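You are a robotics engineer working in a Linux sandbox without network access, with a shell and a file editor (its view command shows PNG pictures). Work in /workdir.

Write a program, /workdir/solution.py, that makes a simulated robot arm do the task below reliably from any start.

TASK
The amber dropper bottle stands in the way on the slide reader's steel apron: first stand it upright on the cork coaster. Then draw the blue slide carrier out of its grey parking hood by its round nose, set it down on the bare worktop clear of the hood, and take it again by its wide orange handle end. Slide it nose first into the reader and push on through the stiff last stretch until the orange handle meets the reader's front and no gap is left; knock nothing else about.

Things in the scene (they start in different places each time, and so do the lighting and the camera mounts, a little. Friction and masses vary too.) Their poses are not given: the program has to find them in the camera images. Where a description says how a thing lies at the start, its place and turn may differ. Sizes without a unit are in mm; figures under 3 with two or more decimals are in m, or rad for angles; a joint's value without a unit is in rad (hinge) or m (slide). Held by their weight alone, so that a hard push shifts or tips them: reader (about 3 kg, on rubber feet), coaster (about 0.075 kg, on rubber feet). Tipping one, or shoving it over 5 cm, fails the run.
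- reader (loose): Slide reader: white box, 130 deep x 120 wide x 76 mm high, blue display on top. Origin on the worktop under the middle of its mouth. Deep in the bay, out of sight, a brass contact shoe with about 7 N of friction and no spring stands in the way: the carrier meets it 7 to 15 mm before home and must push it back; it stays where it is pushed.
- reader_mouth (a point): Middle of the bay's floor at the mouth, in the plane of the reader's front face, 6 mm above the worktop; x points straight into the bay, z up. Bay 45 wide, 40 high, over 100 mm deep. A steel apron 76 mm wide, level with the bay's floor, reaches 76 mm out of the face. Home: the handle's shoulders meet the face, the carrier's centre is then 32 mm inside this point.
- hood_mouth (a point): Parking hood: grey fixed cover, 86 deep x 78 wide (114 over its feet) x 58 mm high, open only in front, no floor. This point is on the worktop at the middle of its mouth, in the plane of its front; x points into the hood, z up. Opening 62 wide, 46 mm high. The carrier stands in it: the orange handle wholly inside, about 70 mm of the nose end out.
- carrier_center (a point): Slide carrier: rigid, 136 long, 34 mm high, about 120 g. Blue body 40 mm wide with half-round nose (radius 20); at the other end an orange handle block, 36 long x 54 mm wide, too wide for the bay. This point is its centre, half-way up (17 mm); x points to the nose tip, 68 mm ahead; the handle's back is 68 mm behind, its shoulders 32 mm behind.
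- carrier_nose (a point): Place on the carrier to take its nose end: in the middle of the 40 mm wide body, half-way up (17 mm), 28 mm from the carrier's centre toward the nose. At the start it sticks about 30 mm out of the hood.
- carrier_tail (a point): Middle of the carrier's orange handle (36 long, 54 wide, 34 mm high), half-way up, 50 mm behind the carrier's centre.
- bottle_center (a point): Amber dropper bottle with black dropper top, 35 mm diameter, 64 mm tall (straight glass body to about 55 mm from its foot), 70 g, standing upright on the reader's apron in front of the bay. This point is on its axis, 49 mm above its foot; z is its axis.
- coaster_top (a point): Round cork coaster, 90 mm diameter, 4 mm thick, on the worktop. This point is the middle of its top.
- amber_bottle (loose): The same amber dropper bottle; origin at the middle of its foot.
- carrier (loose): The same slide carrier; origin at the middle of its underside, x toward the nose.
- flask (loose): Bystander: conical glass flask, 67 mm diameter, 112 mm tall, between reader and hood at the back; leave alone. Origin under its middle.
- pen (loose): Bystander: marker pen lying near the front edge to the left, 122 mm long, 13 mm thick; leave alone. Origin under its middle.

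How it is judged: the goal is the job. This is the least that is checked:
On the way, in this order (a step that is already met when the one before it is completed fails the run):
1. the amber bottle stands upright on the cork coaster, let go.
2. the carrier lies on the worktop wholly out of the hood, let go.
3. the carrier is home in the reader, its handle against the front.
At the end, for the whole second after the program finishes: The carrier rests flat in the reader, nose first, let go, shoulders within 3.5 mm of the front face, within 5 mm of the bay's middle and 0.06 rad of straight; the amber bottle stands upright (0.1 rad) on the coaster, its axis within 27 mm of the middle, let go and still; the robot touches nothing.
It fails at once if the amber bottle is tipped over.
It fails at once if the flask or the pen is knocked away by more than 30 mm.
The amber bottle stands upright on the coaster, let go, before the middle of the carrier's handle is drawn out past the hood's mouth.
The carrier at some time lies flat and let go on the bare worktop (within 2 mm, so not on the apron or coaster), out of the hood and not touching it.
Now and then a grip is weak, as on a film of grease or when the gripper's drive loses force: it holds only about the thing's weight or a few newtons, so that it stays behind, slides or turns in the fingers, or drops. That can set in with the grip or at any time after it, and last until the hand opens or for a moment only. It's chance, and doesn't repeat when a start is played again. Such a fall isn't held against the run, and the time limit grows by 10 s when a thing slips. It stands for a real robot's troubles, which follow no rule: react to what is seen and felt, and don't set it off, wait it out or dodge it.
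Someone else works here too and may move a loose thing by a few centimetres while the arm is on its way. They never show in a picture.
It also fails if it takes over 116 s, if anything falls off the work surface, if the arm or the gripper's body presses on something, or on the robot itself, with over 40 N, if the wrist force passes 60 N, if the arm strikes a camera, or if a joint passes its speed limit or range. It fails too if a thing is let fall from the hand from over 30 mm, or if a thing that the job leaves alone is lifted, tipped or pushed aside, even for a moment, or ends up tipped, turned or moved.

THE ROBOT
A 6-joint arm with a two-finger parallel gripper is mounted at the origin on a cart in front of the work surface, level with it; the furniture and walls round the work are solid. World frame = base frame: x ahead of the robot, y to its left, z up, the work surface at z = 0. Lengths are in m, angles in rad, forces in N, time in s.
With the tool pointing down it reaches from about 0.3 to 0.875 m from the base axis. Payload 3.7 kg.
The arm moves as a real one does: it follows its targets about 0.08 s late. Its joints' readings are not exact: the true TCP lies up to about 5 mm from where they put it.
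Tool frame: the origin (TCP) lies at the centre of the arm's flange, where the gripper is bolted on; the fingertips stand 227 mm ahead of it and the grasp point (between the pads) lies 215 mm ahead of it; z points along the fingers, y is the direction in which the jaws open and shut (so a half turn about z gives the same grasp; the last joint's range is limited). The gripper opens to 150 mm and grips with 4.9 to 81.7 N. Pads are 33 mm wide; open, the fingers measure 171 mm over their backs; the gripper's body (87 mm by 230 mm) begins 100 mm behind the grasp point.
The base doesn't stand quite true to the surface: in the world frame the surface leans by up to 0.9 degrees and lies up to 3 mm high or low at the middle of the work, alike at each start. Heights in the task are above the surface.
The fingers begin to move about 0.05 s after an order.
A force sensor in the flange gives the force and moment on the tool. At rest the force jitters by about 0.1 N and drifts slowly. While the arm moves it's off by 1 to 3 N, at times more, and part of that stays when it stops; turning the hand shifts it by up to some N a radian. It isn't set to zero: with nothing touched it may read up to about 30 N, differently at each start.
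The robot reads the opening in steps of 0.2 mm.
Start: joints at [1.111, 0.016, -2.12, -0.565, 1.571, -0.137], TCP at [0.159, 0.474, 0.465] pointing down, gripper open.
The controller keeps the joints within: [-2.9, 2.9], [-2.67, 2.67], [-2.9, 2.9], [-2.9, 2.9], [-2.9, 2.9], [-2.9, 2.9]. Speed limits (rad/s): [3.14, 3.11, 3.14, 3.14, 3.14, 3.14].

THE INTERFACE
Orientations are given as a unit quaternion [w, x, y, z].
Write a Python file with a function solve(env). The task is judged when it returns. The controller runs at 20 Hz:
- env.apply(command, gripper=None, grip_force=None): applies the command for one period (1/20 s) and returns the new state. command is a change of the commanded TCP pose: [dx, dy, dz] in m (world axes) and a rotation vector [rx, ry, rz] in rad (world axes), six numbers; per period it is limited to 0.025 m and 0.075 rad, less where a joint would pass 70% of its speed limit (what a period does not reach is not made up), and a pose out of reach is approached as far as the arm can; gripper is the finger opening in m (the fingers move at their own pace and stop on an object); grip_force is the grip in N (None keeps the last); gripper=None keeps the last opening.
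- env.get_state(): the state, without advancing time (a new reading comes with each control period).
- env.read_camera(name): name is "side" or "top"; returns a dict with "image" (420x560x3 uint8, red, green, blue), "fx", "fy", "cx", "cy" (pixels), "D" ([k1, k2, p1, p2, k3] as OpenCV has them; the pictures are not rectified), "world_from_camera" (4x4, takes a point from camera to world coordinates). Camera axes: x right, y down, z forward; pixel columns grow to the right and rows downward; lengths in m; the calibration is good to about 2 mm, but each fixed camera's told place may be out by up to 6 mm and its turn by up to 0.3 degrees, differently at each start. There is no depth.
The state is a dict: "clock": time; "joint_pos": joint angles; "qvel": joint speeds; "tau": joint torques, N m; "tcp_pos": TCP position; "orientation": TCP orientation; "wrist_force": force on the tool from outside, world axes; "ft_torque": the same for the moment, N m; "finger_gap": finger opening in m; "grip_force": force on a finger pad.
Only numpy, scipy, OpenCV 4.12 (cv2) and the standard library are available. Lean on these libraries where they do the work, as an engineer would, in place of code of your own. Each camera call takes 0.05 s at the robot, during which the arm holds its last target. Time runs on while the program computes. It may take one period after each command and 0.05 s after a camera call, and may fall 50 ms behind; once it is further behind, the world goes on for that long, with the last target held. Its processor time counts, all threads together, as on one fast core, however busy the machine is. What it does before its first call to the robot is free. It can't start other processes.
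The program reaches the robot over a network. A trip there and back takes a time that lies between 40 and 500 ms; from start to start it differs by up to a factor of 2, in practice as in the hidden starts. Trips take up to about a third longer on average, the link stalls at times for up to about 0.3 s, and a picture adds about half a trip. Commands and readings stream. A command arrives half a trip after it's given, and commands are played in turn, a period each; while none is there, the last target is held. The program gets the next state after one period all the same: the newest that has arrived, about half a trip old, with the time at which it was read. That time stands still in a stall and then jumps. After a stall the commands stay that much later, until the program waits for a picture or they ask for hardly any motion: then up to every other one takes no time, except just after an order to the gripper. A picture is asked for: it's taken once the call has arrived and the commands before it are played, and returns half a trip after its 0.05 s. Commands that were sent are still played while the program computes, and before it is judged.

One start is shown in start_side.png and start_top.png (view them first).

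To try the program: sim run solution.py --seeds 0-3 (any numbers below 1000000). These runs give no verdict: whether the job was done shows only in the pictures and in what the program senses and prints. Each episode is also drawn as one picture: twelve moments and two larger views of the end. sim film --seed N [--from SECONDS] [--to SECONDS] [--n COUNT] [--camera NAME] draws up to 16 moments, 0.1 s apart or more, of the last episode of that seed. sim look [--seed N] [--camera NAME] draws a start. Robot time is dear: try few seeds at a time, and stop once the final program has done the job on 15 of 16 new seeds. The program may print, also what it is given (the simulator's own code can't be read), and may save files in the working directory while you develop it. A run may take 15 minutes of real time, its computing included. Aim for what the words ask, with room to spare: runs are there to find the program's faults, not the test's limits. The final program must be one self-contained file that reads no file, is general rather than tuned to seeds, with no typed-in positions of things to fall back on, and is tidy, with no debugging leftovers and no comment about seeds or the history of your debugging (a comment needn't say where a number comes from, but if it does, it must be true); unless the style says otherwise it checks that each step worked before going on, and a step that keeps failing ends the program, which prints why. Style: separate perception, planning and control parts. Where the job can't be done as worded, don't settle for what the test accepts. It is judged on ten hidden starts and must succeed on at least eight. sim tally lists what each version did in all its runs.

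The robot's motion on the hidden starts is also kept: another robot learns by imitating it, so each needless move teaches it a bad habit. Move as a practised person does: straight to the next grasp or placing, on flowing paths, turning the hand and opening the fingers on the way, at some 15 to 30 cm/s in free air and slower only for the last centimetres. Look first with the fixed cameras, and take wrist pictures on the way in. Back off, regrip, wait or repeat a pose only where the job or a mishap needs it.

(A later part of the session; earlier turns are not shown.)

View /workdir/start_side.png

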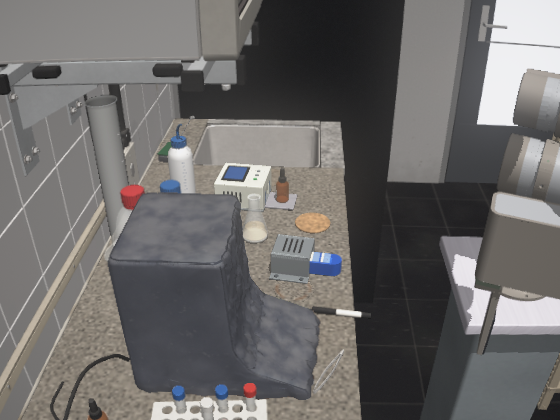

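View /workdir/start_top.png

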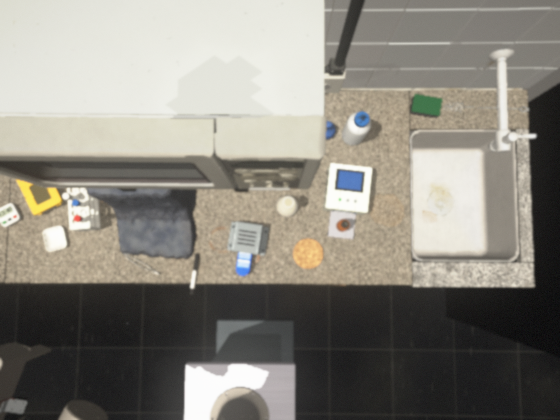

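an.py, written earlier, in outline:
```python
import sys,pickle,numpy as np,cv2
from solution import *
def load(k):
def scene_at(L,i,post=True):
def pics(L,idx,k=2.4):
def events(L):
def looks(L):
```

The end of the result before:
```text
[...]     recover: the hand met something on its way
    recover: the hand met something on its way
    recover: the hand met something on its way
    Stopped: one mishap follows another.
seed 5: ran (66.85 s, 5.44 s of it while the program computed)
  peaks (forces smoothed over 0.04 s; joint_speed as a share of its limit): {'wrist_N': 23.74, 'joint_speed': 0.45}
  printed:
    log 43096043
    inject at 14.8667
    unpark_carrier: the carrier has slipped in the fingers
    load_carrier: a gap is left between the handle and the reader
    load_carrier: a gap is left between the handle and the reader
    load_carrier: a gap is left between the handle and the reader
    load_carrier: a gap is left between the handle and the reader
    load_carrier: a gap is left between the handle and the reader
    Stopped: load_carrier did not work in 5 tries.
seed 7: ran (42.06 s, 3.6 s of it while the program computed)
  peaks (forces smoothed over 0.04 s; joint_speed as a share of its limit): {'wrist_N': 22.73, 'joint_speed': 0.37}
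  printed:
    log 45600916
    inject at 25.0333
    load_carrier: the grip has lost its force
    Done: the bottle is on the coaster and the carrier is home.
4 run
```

```bash
cd /workdir; python3 -c "
from an import *
L=load('43096043')
looks(L)
for e in [e for e in L['ev'] if e[0]=='slide'][1:3]: steps(L,max(e[3],e[4]-46),e[4]+5,2);print()"; python3 an.py 45465195 4 5 6 7 8 9 10 11 12| cut -c1-190 | tail -n +6
```

View /workdir/v.png

```text
1 t=5.4 2 reader [1.3 2.3 0.3] coaster [1.3 2.3] bottle [1.4 2.3] carrier [1.3 2.1 1. ] hand [-0.2 -0.2  1.4 -0.6]
2 t=8.1 1 reader [-0.1  0.  -0.2] coaster [-0.1 -0. ] bottle(held) [-0.4  0.  -0.5  0.  -8.9] carrier [-0.1 -0.1 -0. ] hand [ 0.1 -0.   0.1 -0.1]
3 t=9.5 1 reader [-0.1  0.4  0.1] coaster [-0.1  0.4] bottle(held) [ 0.5 -0.   0.6 -0.  -6.7] carrier [-0.1  0.3 -0.1] hand [ 0.  -0.2  1.3 -0.1]
4 t=12.8 2 reader [-0.3  0.4  0.8] coaster [-0.4  0.3] bottle [ 1.9 -0.6] carrier [-0.4  0.2 -0.2] hand [ 0.3 -0.   2.  -1.1]
5 t=16.7 2 reader [-0.  -0.1  0.6] coaster [-0.  -0.1] bottle [-0.6  0. ] carrier(held) [ -21.7   -0.3   -6.5    0.6 -194.6] hand [ 0.3 -0.5  0.9 -1.5]
6 t=18.8 2 reader [-0.   0.2  0.3] coaster [-0.1  0.2] bottle [-0.2  0.1] carrier [ 51.  -11.4  -0.8] hand [ 0.1 -0.3  0.6 -1. ]
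7 t=22.3 1 reader [-0.1  0.1  0.2] coaster [-0.1  0.1] bottle [-0.2  0.1] carrier(held) [-0.9 -0.1 -0.7 -0.5  4.8] hand [ 0.3 -0.2  1.2 -0.4]
8 t=25.7 2 reader [-0.3 -0.   0.3] coaster [-0.3 -0. ] bottle [-0.3 -0. ] carrier [1.2 1.7 1.1] hand [ 0.1  0.2  1.1 -0. ]
9 t=28.2 1 reader [-0.1  0.1  0.2] coaster [-0.1  0. ] bottle [-0.1  0. ] carrier(held) [  0.4  -0.2  -1.2  -1.5 -11.6] hand [-0.2 -0.1  0.5 -0.1]
10 t=31.6 2 reader [ 0.1 -0.1  0.2] coaster [ 0.1 -0. ] bottle [ 0.1 -0. ] carrier(held) [-2.  -0.1 -0.3  0.1  4.2] hand [-0.1  0.5  0.4 -1.1]
11 t=38.5 2 reader [ 4.1 -0.9  0.4] coaster [-0.3  0.1] bottle [-0.3  0.2] carrier [-0.8 -0.2  0.9] hand [ 0.1  0.5  1.6 -1. ]
12 t=40.3 2 reader [ 0.2  0.1 -0.3] coaster [0.  0.1] bottle [ 0. -0.] carrier [-0.1 -0.  -0.1] hand [-0.5 -0.1 -0.1  0. ]
13 t=45.2 2 reader [ 0.2 -0.2  0.6] coaster [0. 0.] bottle [-0.   0.1] carrier [-3.5  0.4  0.5] hand [ 0.2  0.4  1.3 -0.6]
14 t=47.0 2 reader [ 0.1  0.1 -0.3] coaster [0.  0.1] bottle [ 0. -0.] carrier [-0.8  0.1 -0.3] hand [-0.5 -0.1  0.   0.2]
15 t=51.9 2 reader [ 1.6 -0.7 -0.4] coaster [-0.1  0.1] bottle [-0.1  0.1] carrier [-2.7  0.2  0.8] hand [ 0.2  0.4  1.4 -0.4]
16 t=53.6 2 reader [ 0.1  0.1 -0.7] coaster [0.  0.1] bottle [ 0. -0.] carrier [-0.3  0.  -0. ] hand [-0.5 -0.2 -0.1  0.4]
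17 t=58.6 2 reader [ 1.7 -0.6 -0.6] coaster [-0.1  0.1] bottle [-0.1  0.1] carrier [-2.9  0.3  0.4] hand [ 0.2  0.4  1.3 -0.1]
18 t=60.3 2 reader [ 0.1  0.1 -0.6] coaster [0. 0.] bottle [ 0. -0.] carrier [-0.3  0.  -0.1] hand [-0.5 -0.2 -0.2  0.3]
19 t=65.3 2 reader [ 2.2 -0.7  0.6] coaster [-0.1  0.1] bottle [-0.1  0.1] carrier [-2.1  0.2  0.2] hand [ 0.2  0.4  1.3 -0.2]
final shoulders [ 1.6 -1.6 23.9] 3.557300192472468 bottle [ 1.4 -1. ]
282 21.02 [473.7 -24.1  25.2 -24.7] [ 1.3 -0.2 -3.4] [-1.  -0.3  3.4] [-35.    6.2  -1.9] 20.0 40.0 22.0
284 21.12 [468.9 -23.   25.2 -24.7] [ 5.6 -1.2 -3.1] [ 0.9 -0.1 -2. ] [-43.8 -23.4  -2.9] 20.0 40.0 22.0
286 21.22 [460.1 -20.9  25.2 -24.7] [14.4 -3.2 -0.8] [ 1.4 -0.7 -1.8] [-42.9 -18.7  -6.2] 20.0 40.0 22.0
288 21.32 [449.4 -18.4  25.2 -24.7] [25.2 -5.7  0.6] [ 2.1  0.1 -2.3] [-40.8 -24.4  -6.6] 20.0 40.0 22.0
290 21.42 [438.7 -15.9  25.2 -24.7] [31.6 -7.4  0.6] [ 1.5  0.6 -2. ] [-37.9 -24.6  -6.6] 20.0 40.0 22.0
292 21.52 [428.  -13.4  25.2 -24.7] [33.4 -8.1  0.4] [ 1.6 -0.4 -2.9] [-45.6 -22.9  -4.1] 20.0 40.0 22.0
294 21.62 [417.7 -11.   26.6 -24.7] [32.6 -8.2 -0.9] [ 0.5 -0.2 -2. ] [-40.9 -20.2  -5.6] 20.0 40.0 22.0
296 21.72 [409.8  -9.2  29.  -24.7] [30.  -7.5 -2.7] [ 0.6  0.1 -2.7] [-42.8 -19.1  -4.3] 20.0 40.0 22.0
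298 21.82 [404.6  -8.   30.6 -24.7] [24.7 -6.3 -4.1] [ 1.6  0.3 -2.5] [-42.9 -19.7  -5.2] 20.0 40.0 22.0
300 21.92 [402.6  -7.5  31.2 -24.7] [15.7 -4.2 -4.4] [ 0.5  0.4 -3.1] [-40.7 -14.8  -7. ] 20.0 40.0 22.0
302 22.84 [402.2  -7.3  31.6 -25.4] [ 0.9 -0.1  0.3] [ 0.9  0.6 -2.7] [-41.4 -17.6  -6.9] 20.0 40.0 22.0
304 22.94 [399.8  -6.5  33.1 -29.7] [ 3.3 -1.  -1.2] [ 0.7  0.4 -3.2] [-39.8 -16.4  -6.1] 20.0 40.0 22.0

462 34.14 [ 540.7 -309.2   30.  -336.3] [-10.1   2.5   0.7] [ 0.6 -0.2 -0.4] [-39.9   6.4 -11.5] 34.0 54.0 22.0
464 34.24 [ 542.8 -309.7   30.  -336.3] [-7.2  1.9  0.7] [0.4 0.3 0.1] [-42.6   8.6 -10.1] 34.0 54.0 22.0
466 34.34 [ 544.8 -310.1   30.  -336.3] [-6.9  1.9  0.5] [-0.2  0.1 -0. ] [-40.3  13.1 -12.2] 34.0 54.0 22.0
468 34.44 [ 546.7 -310.5   30.  -336.3] [-8.2  2.1 -0.4] [-7.8  1.4  0.6] [ -1.5 172.5 -13.6] 34.0 54.0 22.0
470 34.54 [ 548.6 -311.    30.  -336.3] [-8.3  2.1 -0.7] [-7.3  2.1  1.2] [  4.8 172.7  -8.5] 34.0 54.0 22.0
472 34.64 [ 550.2 -311.3   30.  -336.3] [-7.9  2.  -0.7] [-7.5  2.2  0.9] [ 10.3 172.5  -7.4] 34.0 54.0 22.0
474 34.74 [ 551.3 -311.6   30.  -336.3] [-7.   1.8 -0.7] [-7.8  2.1  0.9] [  8.7 175.   -7.3] 34.0 54.0 22.0
476 34.84 [ 552.  -311.7   30.  -336.3] [-5.9  1.5 -0.7] [-7.2  2.   0.8] [  9.5 170.3  -5.7] 34.0 54.0 22.0
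478 34.94 [ 552.5 -311.8   30.  -336.3] [-4.7  1.2 -0.7] [-6.9  1.5  0.9] [  5.  167.9  -6.3] 34.0 54.0 22.0
480 35.04 [ 553.  -311.9   30.  -336.3] [-4.1  1.1 -0.7] [-7.1  2.3  1. ] [  7.  166.8  -7.5] 34.0 54.0 22.0
482 35.14 [ 553.5 -312.1   30.  -336.3] [-3.8  1.  -0.7] [-7.1  1.9  1.1] [  5.6 164.8  -7.8] 34.0 54.0 22.0
484 35.24 [ 554.  -312.2   30.  -336.3] [-3.7  1.  -0.7] [-7.   1.7  0.9] [  6.1 165.5  -7.1] 34.0 54.0 22.0
486 35.34 [ 554.4 -312.3   30.  -336.3] [-3.8  1.  -0.7] [-7.2  1.8  0.8] [  7.2 166.5  -9.1] 34.0 54.0 22.0
488 35.44 [ 554.9 -312.4   30.  -336.3] [-3.8  1.  -0.7] [-8.4  2.5  1.4] [ 13.2 198.4 -12.5] 34.0 54.0 22.0
490 35.54 [ 555.4 -312.5   30.  -336.3] [-4.3  1.1 -1. ] [-9.6  2.7  1.6] [ 20.2 229.6 -15.6] 34.0 54.0 22.0
492 35.64 [ 555.9 -312.6   30.  -336.3] [-4.7  1.2 -1.4] [-11.6   3.1   2.2] [ 28.7 269.5 -13.2] 34.0 54.0 22.0
494 35.74 [ 556.4 -312.7   30.  -336.3] [-4.8  1.1 -1.4] [-10.1   2.6   0.7] [ 19.5 233.3 -12.5] 34.0 54.0 22.0
496 35.84 [ 556.9 -312.8   30.  -336.3] [-4.8  1.1 -1.5] [-10.3   2.4   1. ] [ 15.5 235.6 -12.8] 34.0 54.0 22.0
498 35.94 [ 557.4 -312.9   30.  -336.3] [-4.8  1.1 -1.5] [-10.4   2.7   1.1] [ 16.1 239.5 -13. ] 34.0 54.0 22.0
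500 36.04 [ 557.9 -313.    30.  -336.3] [-4.8  1.1 -1.4] [-10.1   3.1   0.7] [ 15.8 238.2 -10.8] 34.0 54.0 22.0
502 36.14 [ 558.4 -313.2   30.  -336.3] [-4.8  1.1 -1.5] [-10.    2.9   0.8] [ 17.7 237.  -11.2] 34.0 54.0 22.0
504 36.24 [ 558.8 -313.3   30.  -336.3] [-4.8  1.1 -1.4] [-9.9  2.8  1.1] [ 17.7 237.   -9.7] 34.0 54.0 22.0
506 36.34 [ 559.3 -313.4   30.  -336.3] [-4.8  1.1 -1.4] [-9.9  3.1  1.1] [ 18.3 237.   -9.8] 34.0 54.0 22.0
508 36.44 [ 559.4 -313.4   30.  -336.3] [-4.4  1.  -1.4] [-10.    3.    1.2] [ 14.8 236.1 -12. ] 76.0 54.0 22.0
510 36.54 [ 559.4 -313.4   30.  -336.3] [-3.9  0.9 -1.4] [-9.6  2.3  1.2] [ 13.6 236.2 -10.7] 76.0 54.0 22.0
512 36.64 [ 559.4 -313.4   30.3 -336.3] [-3.4  0.8 -1.7] [-9.7  2.5  0.5] [ 14.  231.6 -12.8] 76.0 54.0 22.0

look        7.55- 7.96 [110:110] [ 522.6 -295.8   56.9    7.4] Fmax [0. 0. 0.] gap 34.0 grip 15.0 
follow      7.96- 9.09 [110:130] [ 535.5 -150.9   52.6    1.8] Fmax [ 1.6 -3.6 -1.5] gap 34.3 grip 3.3 
look        9.09- 9.89 [130:130] [ 535.5 -150.9   52.6    1.8] Fmax [0. 0. 0.] gap 34.3 grip 3.3 
follow      9.89-10.43 [130:137] [ 535.5 -150.9   41.     1.8] Fmax [ 1.1 -2.5 -0.6] gap 34.3 grip 3.3 
release    10.43-10.62 [137:141] [ 535.5 -150.9   41.     1.8] Fmax [ 2.1 -2.8 -1.6] gap 34.3 grip 3.3 
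follow     10.62-11.78 [141:164] [463.1  -2.4  86.4  -5.3] Fmax [ 3.1 -4.2 -1.1] gap 75.9 grip 0.0 
look       11.78-12.58 [164:164] [463.1  -2.4  86.4  -5.3] Fmax [0. 0. 0.] gap 75.9 grip 0.0 
follow     12.58-13.72 [164:183] [462.7  -2.9  21.3  -5.3] Fmax [ 2.  -3.1  1.8] gap 75.9 grip 0.0 
take       13.72-14.42 [183:197] [462.7  -2.9  21.3  -5.3] Fmax [ 1.9 -2.8 -1.1] gap 40.0 grip 21.9 
follow     14.42-14.67 [197:202] [462.7  -2.9  25.3  -5.3] Fmax [ 0.9 -2.  -0.3] gap 40.0 grip 21.9 
slide      14.67-15.72 [202:223] [379.    0.9  31.3  -5.3] Fmax [ 1.3 -1.4 -1.8] gap 40.0 grip 22.0 
look       15.72-16.12 [223:223] [379.    0.9  31.3  -5.3] Fmax [0. 0. 0.] gap 40.0 grip 22.0 
look       16.12-17.13 [223:223] [379.    0.9  31.3  -5.3] Fmax [0. 0. 0.] gap 40.0 grip 22.0 
follow     17.13-19.50 [223:258] [ 416.4    1.3   24.6 -136.2] Fmax [ 1.4 -3.9 -1.9] gap 40.0 grip 22.0 
touch_down 19.50-19.70 [258:262] [ 416.4    1.3   25.8 -136.2] Fmax [-2.5  1.5  5.5] gap 40.0 grip 22.0 
release    19.70-19.90 [262:266] [ 416.4    1.3   25.8 -136.2] Fmax [-2.6 -0.7  5.2] gap 40.0 grip 22.0 
look       19.90-20.71 [266:266] [ 416.4    1.3   25.8 -136.2] Fmax [0. 0. 0.] gap 40.0 grip 22.0 
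follow     20.71-21.81 [266:285] [ 435.5  -81.    20.6 -135.9] Fmax [-1.4  1.4  1.5] gap 75.9 grip 0.0 
take       21.81-22.36 [285:296] [ 435.5  -81.    20.6 -135.9] Fmax [-1.1 -0.6  1.5] gap 54.0 grip 22.0 
follow     22.36-22.71 [296:303] [ 435.5  -81.    35.6 -135.9] Fmax [-1.7  0.5  5.3] gap 54.0 grip 22.0 
look       22.71-23.11 [303:303] [ 435.5  -81.    35.6 -135.9] Fmax [0. 0. 0.] gap 54.0 grip 22.0 
follow     23.11-25.29 [303:340] [ 425.  -309.2   35.  -306.3] Fmax [-10.8  10.1   5.7] gap 54.3 grip 22.1 
look       25.29-26.09 [340:340] [ 425.  -309.2   35.  -306.3] Fmax [0. 0. 0.] gap 54.3 grip 22.1 
follow     26.09-28.48 [340:364] [ 419.9 -288.    26.6 -280.1] Fmax [-4.9  7.3  4.2] gap 54.2 grip 21.9 
touch_down 28.48-28.58 [364:366] [ 419.9 -288.    32.2 -280.1] Fmax [-0.8  1.4  2.5] gap 54.0 grip 22.0 
release    28.58-28.78 [366:370] [ 419.9 -288.    32.2 -280.1] Fmax [-0.8  2.2  3.1] gap 54.0 grip 22.0 
look       28.78-29.59 [370:370] [ 419.9 -288.    32.2 -280.1] Fmax [0. 0. 0.] gap 54.0 grip 22.0 
follow     29.59-30.18 [370:377] [ 420.  -287.4   20.9 -280.2] Fmax [0.3 1.7 1.2] gap 75.9 grip 0.0 
take       30.18-30.73 [377:388] [ 420.  -287.4   20.9 -280.2] Fmax [1.1 1.7 1.2] gap 54.0 grip 22.6 
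follow     30.73-31.07 [388:395] [ 420.  -287.4   35.9 -280.2] Fmax [ 0.5  1.6 -0.7] gap 54.0 grip 22.0 
look       31.07-31.48 [395:395] [ 420.  -287.4   35.9 -280.2] Fmax [0. 0. 0.] gap 54.0 grip 22.0 
follow     31.48-32.32 [395:404] [ 420.  -287.4   20.9 -280.2] Fmax [-1.3  1.1  0.7] gap 54.0 grip 22.0 
release    32.32-32.52 [404:408] [ 420.  -287.4   20.9 -280.2] Fmax [-2.   1.2 10.8] gap 54.0 grip 22.0 
follow     32.52-32.72 [408:412] [ 420.  -287.4   21.  -280.2] Fmax [-4.6  2.7 17.6] gap 67.6 grip 0.0 
take       32.72-33.27 [412:423] [ 420.  -287.4   21.  -280.2] Fmax [-0.9  1.   1.5] gap 54.0 grip 22.0 
follow     33.27-33.62 [423:430] [ 420.  -287.4   36.  -280.2] Fmax [-1.   0.7  0.5] gap 54.0 grip 22.0 
look       33.62-34.02 [430:430] [ 420.  -287.4   36.  -280.2] Fmax [0. 0. 0.] gap 54.0 grip 22.0 
follow     34.02-35.34 [430:451] [ 458.2 -378.4   30.  -282.6] Fmax [-1.   1.8 -1.1] gap 54.0 grip 22.0 
look       35.34-36.14 [451:451] [ 458.2 -378.4   30.  -282.6] Fmax [0. 0. 0.] gap 54.0 grip 22.0 
slide      36.14-40.50 [451:528] [ 573.7 -340.4   30.1 -282.6] Fmax [-14.3  -3.2   3.2] gap 54.0 grip 22.0 0.007289841160778243
release    40.50-40.70 [528:532] [ 573.7 -340.4   30.1 -282.6] Fmax [-16.9  -3.7   3.8] gap 54.0 grip 22.0 
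follow     40.70-41.85 [532:555] [ 513.5 -304.7  140.  -282.6] Fmax [-18.1  -5.1   4.4] gap 75.9 grip 0.0 
look       41.85-42.66 [555:555] [ 513.5 -304.7  140.  -282.6] Fmax [0. 0. 0.] gap 75.9 grip 0.0 
1 t=5.3 2 reader [4.7 1.6 0.3] coaster [4.6 1.4] bottle [4.7 1.5] carrier [4.4 1.3 1.3] hand [-0.6 -0.2  0.6 -0.5]
2 t=8.0 1 reader [-0.4 -0.3 -0.2] coaster [-0.4 -0.4] bottle(held) [-0.6  0.  -0.9  0.  -1.5] carrier [-0.4 -0.4 -0.1] hand [ 0.3  0.1 -0.8 -0.2]
3 t=9.9 2 reader [-0.1  0.7  0.1] coaster [-0.1  0.7] bottle(held) [-0.2 -0.   0.1 -0.  -0.2] carrier [-0.   0.7  0.1] hand [ 0.1 -0.4  0.7  0.6]
4 t=12.6 2 reader [-0.3 -0.4  0.6] coaster [-0.4 -0.4] bottle [0.2 1.1] carrier [-0.4 -0.5 -0.1] hand [ 0.6 -0.1  1.  -0.2]
5 t=16.1 1 reader [-0.2 -0.1  0.4] coaster [-0.3 -0.1] bottle [-0.3 -0.1] carrier(held) [  1.1  -0.1  -4.1  -1.6 -63.9] hand [ 0.4 -0.  -0.1 -0.4]
6 t=17.1 2 reader [-0.1 -0.8  0.7] coaster [-0.1 -0.9] bottle [-0.1 -0.2] carrier(held) [-0.5 -0.5  0.5  1.4 32.3] hand [ 0.1  0.3  0.5 -0.2]
7 t=20.7 2 reader [-0.2 -0.2  0.3] coaster [-0.2 -0.3] bottle [-0.2 -0. ] carrier [0.7 3.8 2.3] hand [-0.4  0.6  0.8 -0.3]
8 t=23.1 1 reader [-0.2  0.   0.1] coaster [-0.3  0. ] bottle [-0.3 -0. ] carrier(held) [ 2.2 -0.5 -0.7 -0.2 -4.2] hand [-0.2  0.  -0.5  0.1]
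9 t=26.1 2 reader [ 25.8 -35.7 240.5] coaster [ 0.3 -0.2] bottle [ 0.3 -0.1] carrier(held) [ -8.1   0.2 -11.4  -0.8 138.3] hand [-1.4  0.5  0.6 -0.5]
10 t=29.6 2 reader [ 0.1 -0.2 -0.4] coaster [ 0.1 -0.2] bottle [ 0.1 -0.1] carrier [ 2.   1.3 -0.1] hand [-0.2  0.5  1.5 -0.6]
11 t=31.5 1 reader [ 0.   0.  -0.1] coaster [-0. -0.] bottle [-0. -0.] carrier(held) [-1.3  0.1 -3.8  0.2 61.1] hand [-0.1 -0.1  0.6 -0.2]
12 t=34.0 1 reader [-0.   0.  -0.2] coaster [-0.  0.] bottle [-0.  0.] carrier(held) [ 1.7 -0.   0.1 -0.2 -1.7] hand [-0.1 -0.1  0.5 -0.2]
13 t=36.1 2 reader [-0.1  0.2 -0.2] coaster [-0.   0.1] bottle [-0.   0.1] carrier(held) [-1.  -0.2  0.  -0.6 -6.1] hand [ 0.  -0.   1.  -0.1]
14 t=42.7 2 reader [ 0.1  0.4 -1.4] coaster [0. 0.] bottle [0.  0.1] carrier [-4.1 -1.5  1.6] hand [ 0.  -0.5  1.8 -0.7]
final shoulders [-0.  -0.6 23.8] 2.9157084591089344 bottle [-0.3 -6.5]
```

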